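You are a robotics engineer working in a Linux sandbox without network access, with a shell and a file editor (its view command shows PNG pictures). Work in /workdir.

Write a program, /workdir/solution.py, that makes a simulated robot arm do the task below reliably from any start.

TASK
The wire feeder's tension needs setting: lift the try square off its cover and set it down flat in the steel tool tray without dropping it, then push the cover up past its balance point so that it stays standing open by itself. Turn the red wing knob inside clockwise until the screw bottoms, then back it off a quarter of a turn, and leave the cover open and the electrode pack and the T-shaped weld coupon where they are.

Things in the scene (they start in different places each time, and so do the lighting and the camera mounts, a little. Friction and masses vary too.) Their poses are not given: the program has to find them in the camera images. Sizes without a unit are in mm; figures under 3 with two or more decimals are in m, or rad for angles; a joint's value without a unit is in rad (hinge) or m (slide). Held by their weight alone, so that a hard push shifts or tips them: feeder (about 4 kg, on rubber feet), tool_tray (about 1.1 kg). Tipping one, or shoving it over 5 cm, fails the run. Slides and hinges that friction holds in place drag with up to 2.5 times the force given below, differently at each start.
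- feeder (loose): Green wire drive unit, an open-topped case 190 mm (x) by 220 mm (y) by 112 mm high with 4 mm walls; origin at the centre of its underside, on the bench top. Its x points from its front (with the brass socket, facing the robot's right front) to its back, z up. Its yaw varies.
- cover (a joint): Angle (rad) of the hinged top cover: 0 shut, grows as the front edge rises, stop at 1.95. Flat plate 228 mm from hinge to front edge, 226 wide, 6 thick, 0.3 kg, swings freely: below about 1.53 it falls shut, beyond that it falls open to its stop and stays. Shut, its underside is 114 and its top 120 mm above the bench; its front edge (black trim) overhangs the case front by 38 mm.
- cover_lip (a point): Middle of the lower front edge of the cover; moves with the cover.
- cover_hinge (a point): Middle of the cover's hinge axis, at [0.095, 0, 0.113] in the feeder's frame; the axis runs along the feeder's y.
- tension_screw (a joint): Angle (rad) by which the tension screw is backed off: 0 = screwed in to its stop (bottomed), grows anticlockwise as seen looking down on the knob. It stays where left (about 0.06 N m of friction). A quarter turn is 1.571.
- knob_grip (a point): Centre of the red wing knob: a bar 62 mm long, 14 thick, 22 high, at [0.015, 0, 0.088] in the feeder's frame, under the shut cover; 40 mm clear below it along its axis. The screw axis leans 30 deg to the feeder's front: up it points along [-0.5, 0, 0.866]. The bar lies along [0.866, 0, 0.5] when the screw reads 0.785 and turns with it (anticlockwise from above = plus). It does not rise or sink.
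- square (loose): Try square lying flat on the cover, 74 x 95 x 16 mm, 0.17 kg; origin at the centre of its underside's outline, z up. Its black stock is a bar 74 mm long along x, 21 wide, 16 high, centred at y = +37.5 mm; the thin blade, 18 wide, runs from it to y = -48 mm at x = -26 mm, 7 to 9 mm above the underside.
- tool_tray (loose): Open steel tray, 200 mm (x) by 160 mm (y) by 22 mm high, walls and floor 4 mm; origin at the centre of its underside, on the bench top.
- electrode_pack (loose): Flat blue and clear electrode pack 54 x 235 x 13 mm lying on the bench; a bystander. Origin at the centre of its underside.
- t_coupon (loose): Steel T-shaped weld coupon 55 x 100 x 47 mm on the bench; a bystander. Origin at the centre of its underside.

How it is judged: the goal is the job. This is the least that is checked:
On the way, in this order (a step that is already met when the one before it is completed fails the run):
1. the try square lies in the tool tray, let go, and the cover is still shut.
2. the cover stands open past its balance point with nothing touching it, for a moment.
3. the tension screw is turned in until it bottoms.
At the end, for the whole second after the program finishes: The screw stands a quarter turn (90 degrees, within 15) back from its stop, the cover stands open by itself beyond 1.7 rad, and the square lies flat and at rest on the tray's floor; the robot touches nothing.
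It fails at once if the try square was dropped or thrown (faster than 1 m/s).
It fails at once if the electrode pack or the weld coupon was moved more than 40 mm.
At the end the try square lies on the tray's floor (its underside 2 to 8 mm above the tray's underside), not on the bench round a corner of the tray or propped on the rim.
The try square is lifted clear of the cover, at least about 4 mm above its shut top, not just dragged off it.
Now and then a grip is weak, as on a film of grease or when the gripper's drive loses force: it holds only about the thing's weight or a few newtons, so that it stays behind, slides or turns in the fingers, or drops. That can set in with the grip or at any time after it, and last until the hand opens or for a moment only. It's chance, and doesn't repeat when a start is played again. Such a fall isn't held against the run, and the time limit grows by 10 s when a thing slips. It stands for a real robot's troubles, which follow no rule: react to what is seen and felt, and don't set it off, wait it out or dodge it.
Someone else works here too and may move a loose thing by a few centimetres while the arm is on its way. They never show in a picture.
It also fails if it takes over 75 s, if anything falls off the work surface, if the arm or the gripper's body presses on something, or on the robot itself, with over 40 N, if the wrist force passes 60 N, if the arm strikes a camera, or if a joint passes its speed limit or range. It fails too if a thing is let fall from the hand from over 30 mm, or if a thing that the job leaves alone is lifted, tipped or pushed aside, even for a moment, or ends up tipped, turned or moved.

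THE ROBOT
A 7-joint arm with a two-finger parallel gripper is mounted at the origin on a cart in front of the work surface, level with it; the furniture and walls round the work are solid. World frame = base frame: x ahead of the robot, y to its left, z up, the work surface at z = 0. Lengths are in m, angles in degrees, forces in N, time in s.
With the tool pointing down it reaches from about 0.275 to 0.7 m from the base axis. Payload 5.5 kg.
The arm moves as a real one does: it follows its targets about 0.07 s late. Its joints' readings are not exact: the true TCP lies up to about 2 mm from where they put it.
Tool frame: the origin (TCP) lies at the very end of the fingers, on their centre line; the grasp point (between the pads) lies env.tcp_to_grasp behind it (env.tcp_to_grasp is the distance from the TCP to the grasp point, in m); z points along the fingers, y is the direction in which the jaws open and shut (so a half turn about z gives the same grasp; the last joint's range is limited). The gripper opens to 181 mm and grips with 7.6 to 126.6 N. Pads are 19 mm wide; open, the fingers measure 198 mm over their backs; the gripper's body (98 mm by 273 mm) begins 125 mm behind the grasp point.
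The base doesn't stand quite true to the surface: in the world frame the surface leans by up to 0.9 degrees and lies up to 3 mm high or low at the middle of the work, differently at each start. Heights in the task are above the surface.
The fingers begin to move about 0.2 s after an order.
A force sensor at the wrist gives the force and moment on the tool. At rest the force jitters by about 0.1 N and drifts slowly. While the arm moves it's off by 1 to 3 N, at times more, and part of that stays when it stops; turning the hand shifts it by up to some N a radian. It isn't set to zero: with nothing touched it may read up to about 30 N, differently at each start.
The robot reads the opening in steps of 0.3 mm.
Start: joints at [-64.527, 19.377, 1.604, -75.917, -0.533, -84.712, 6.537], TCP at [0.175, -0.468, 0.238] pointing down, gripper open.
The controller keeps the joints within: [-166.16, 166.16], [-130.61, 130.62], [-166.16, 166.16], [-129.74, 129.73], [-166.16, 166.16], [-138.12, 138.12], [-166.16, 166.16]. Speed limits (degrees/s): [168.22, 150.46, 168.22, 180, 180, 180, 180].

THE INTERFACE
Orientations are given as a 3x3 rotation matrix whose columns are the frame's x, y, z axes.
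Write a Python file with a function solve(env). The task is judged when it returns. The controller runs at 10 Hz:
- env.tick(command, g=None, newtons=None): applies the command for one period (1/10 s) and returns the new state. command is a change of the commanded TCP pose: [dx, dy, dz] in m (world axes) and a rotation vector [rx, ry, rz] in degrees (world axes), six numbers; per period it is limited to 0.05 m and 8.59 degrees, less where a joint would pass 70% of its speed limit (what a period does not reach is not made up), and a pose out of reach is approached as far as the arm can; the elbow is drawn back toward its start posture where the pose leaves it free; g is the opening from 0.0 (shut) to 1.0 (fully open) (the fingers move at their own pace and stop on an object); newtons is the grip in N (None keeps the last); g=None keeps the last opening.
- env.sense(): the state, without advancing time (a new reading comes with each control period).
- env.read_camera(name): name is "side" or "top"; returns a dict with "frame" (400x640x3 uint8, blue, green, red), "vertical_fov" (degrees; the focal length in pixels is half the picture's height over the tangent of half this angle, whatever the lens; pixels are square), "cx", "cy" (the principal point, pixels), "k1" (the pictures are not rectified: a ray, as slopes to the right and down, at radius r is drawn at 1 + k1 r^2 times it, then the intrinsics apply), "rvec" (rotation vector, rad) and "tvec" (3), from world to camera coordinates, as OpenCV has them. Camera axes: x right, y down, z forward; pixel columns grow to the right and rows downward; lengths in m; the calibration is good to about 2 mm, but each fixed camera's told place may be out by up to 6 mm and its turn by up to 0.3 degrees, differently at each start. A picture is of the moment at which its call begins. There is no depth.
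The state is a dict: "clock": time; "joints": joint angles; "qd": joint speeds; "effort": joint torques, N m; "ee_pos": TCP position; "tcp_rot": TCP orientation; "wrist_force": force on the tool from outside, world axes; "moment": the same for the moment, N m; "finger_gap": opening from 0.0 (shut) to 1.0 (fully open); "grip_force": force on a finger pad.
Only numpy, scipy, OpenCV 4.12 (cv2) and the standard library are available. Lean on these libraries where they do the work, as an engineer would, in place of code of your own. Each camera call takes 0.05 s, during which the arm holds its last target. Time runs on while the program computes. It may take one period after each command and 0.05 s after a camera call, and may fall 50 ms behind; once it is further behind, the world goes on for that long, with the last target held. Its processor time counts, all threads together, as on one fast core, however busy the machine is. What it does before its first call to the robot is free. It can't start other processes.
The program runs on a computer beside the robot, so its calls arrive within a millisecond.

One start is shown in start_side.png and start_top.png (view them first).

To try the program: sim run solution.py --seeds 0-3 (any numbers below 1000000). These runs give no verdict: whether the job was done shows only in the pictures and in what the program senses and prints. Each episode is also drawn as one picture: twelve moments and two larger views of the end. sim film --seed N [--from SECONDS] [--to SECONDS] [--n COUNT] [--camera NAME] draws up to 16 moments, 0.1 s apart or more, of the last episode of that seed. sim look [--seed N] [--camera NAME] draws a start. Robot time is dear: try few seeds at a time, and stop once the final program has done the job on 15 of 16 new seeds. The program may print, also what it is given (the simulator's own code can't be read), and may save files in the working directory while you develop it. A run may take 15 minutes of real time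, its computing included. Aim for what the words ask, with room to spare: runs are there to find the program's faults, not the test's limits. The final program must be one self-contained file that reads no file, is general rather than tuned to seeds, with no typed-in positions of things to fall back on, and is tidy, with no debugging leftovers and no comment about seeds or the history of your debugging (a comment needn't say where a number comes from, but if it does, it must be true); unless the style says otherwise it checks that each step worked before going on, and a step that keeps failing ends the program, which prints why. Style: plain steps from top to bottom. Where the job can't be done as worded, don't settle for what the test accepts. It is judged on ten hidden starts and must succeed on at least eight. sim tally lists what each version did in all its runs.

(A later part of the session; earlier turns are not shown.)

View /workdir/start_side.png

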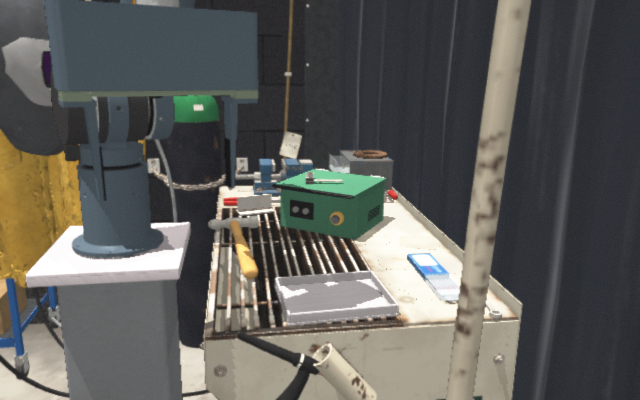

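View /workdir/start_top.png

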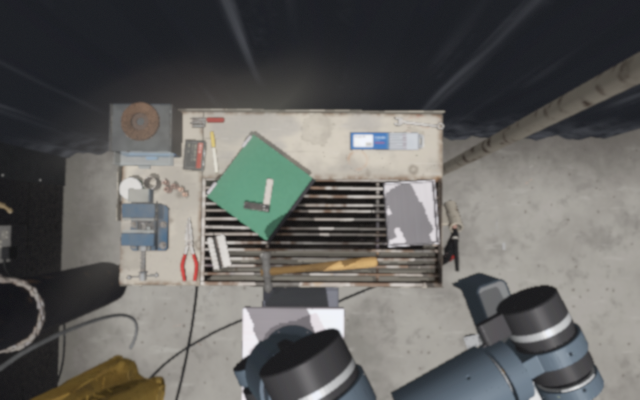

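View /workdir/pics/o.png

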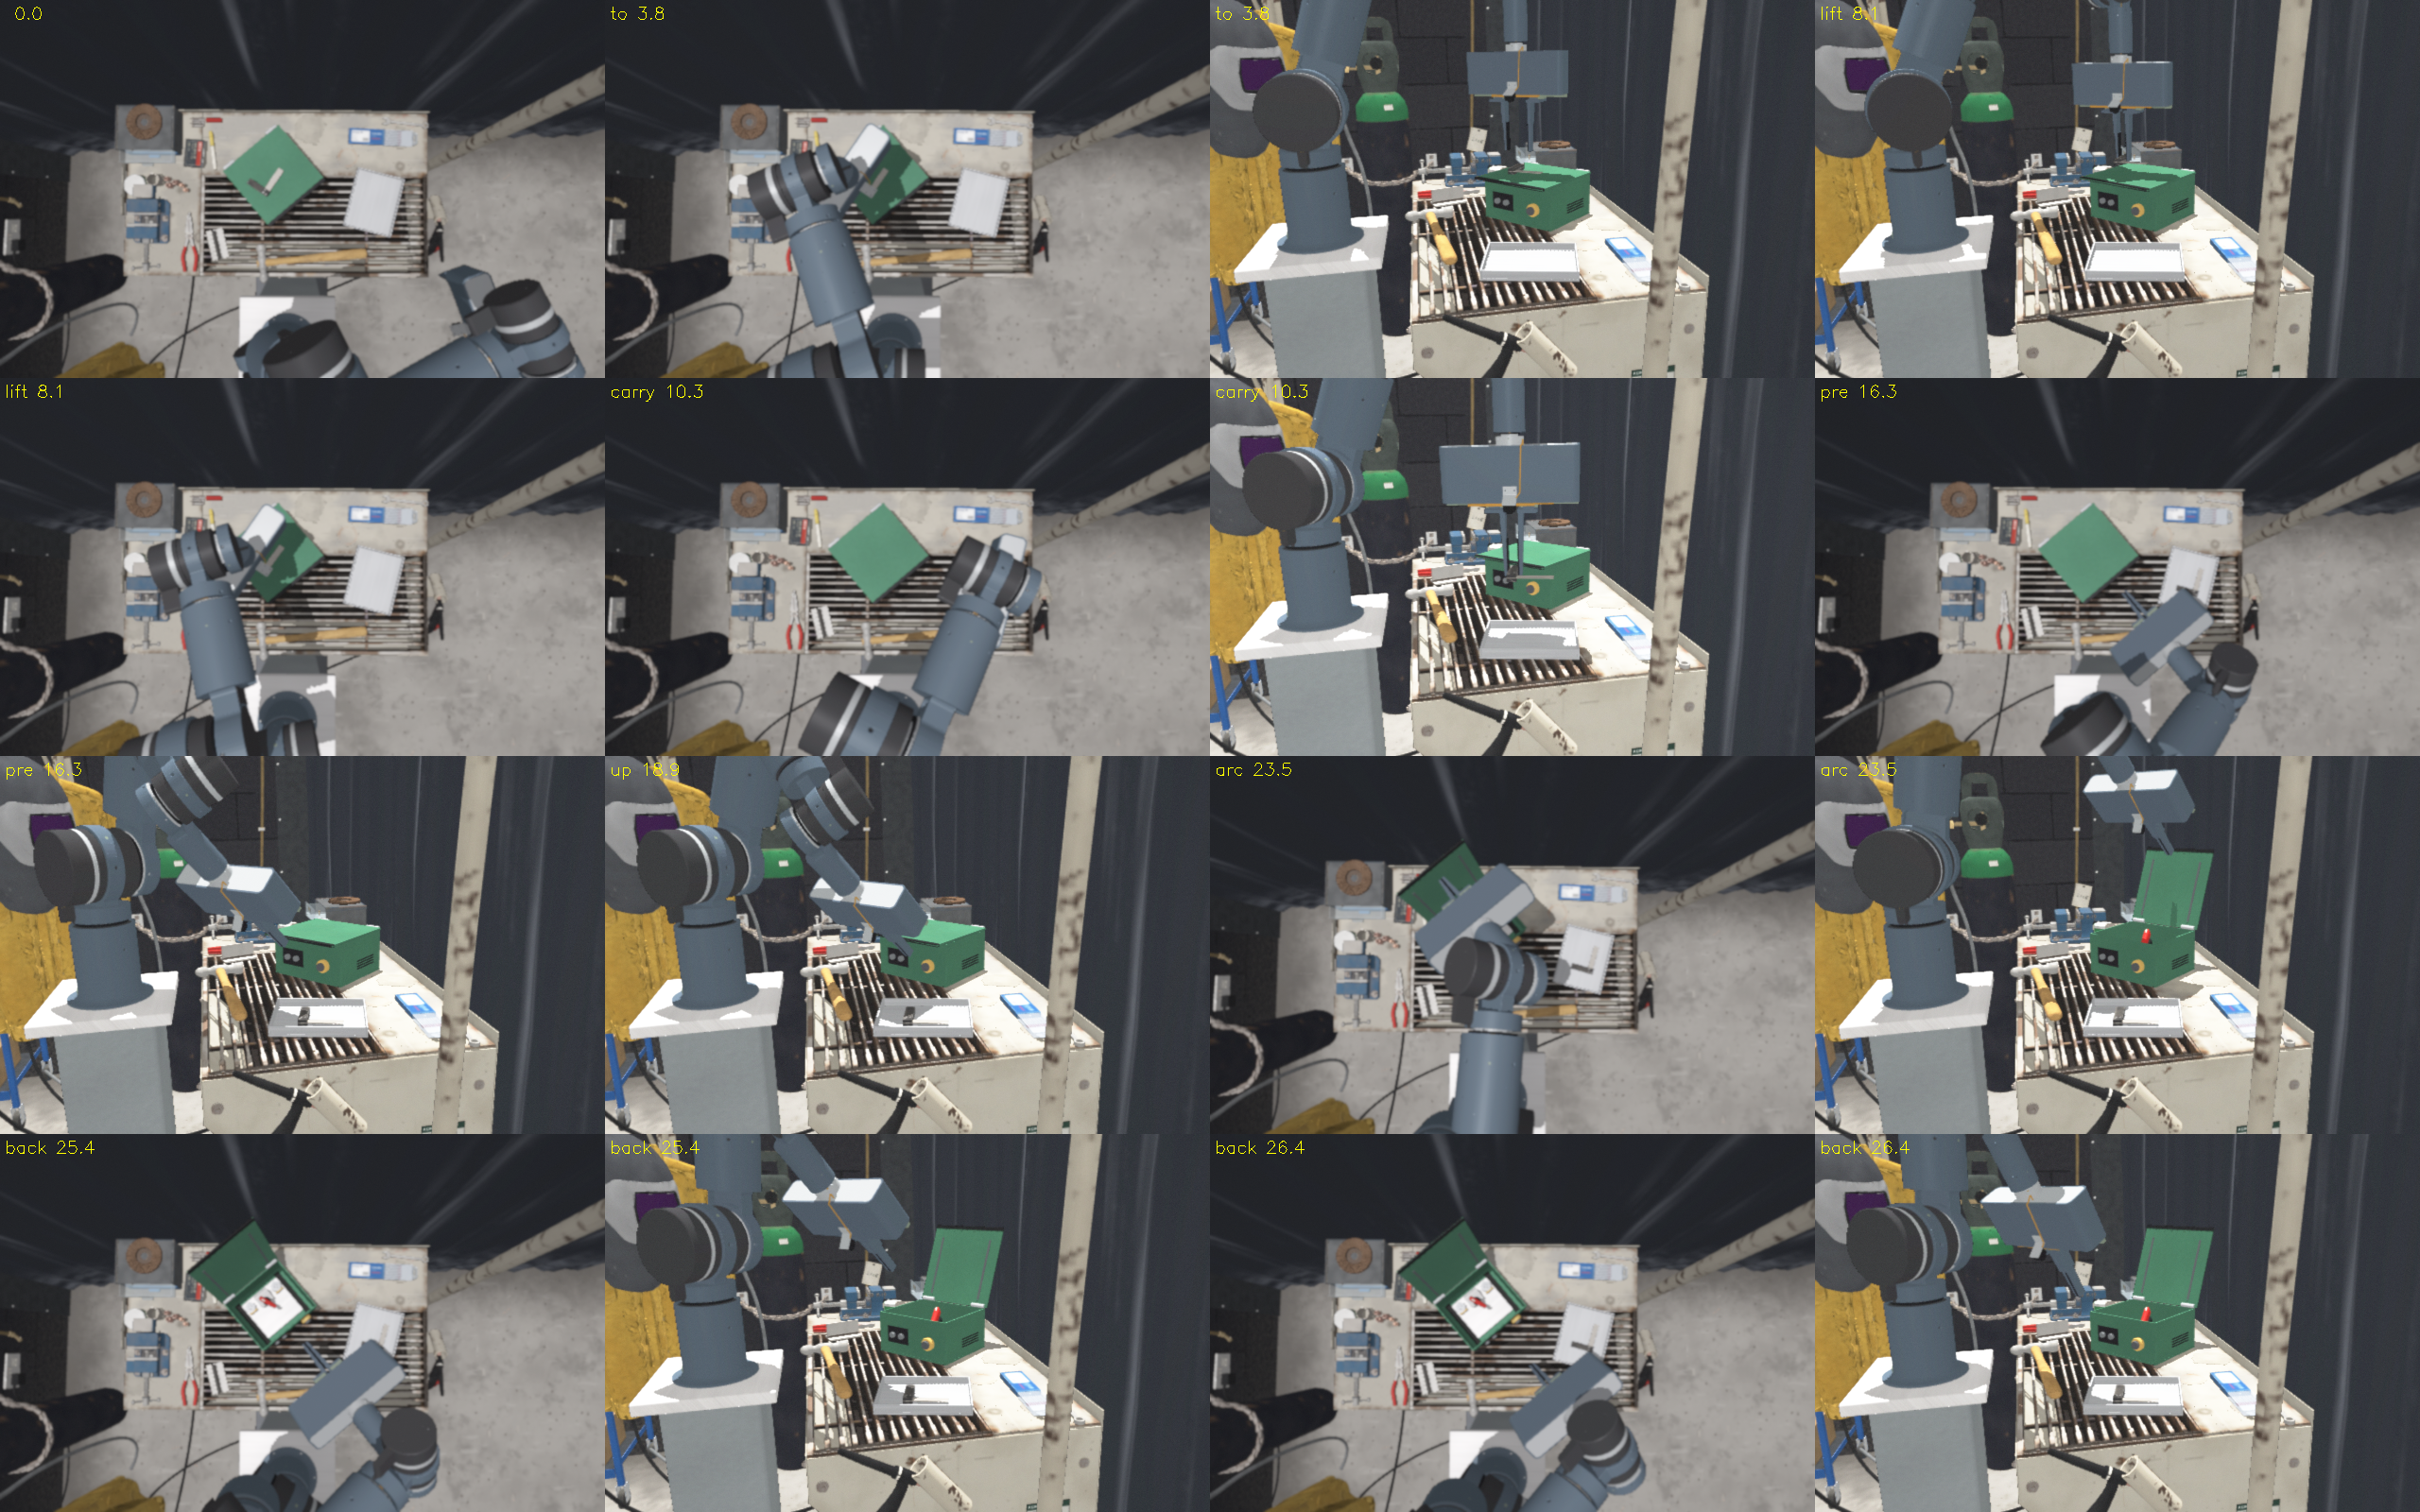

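```bash
cd /workdir; cat > kin.py <<'E'
import pickle,numpy as np
from scipy.optimize import least_squares
from scipy.spatial.transform import Rotation as Ro
def fk(q,p,sg=(1,1,1,-1,1,-1,1)):
    q=np.radians(np.atleast_2d(q));R=np.tile(np.eye(3),(len(q),1,1));x=np.zeros((len(q),3));p=np.reshape(p,(8,3))
    for i in range(7):
        x=x+R@p[i];R=R@Ro.from_rotvec(np.outer(q[:,i]*sg[i],[0,0,1] if i%2==0 else [0,1,0])).as_matrix()
    return x+R@p[7],R
if __name__=='__main__':
    L,P=pickle.load(open('data/ex1.pkl','rb'));Q=np.array([s['joints'] for s in L]);X=np.array([s['ee_pos'] for s in L]);RR=np.array([s['tcp_rot'] for s in L])
    import itertools
    for sg in itertools.product((1,-1),repeat=6):
        D=np.transpose(fk(Q,np.zeros(24),(1,)+sg)[1],(0,2,1))@RR
        if D.std(0).max()<.01:print(sg,D.mean(0).round(3));S=(1,)+sg;break
    r=least_squares(lambda p:np.r_[(fk(Q,p,S)[0]-X).ravel(),p*1e-3],np.zeros(24));print(r.x.reshape(8,3).round(4),abs(r.fun).max());np.save('data/kin.npy',r.x)
    import cv2
    cv2.imwrite('pics/o.png',np.hstack([cv2.resize(P[14][3]['frame'][85:245,190:350],None,fx=6,fy=6,interpolation=cv2.INTER_CUBIC),cv2.resize(P[15][3]['frame'][90:250,265:425],None,fx=6,fy=6,interpolation=cv2.INTER_CUBIC)]))
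E
python3 kin.py
```

View /workdir/pics/o.png

```text
(1, 1, -1, 1, -1, 1) [[-1. -0.  0.]
 [ 0. -1. -0.]
 [-0. -0.  1.]]
[[ 0.      0.      0.1608]
 [-0.      0.0499  0.1608]
 [ 0.      0.0499  0.2154]
 [ 0.     -0.0445  0.2154]
 [-0.     -0.0445  0.1764]
 [ 0.     -0.0319  0.1764]
 [-0.     -0.0319  0.228 ]
 [-0.      0.      0.228 ]] 0.00022802497242645908
```

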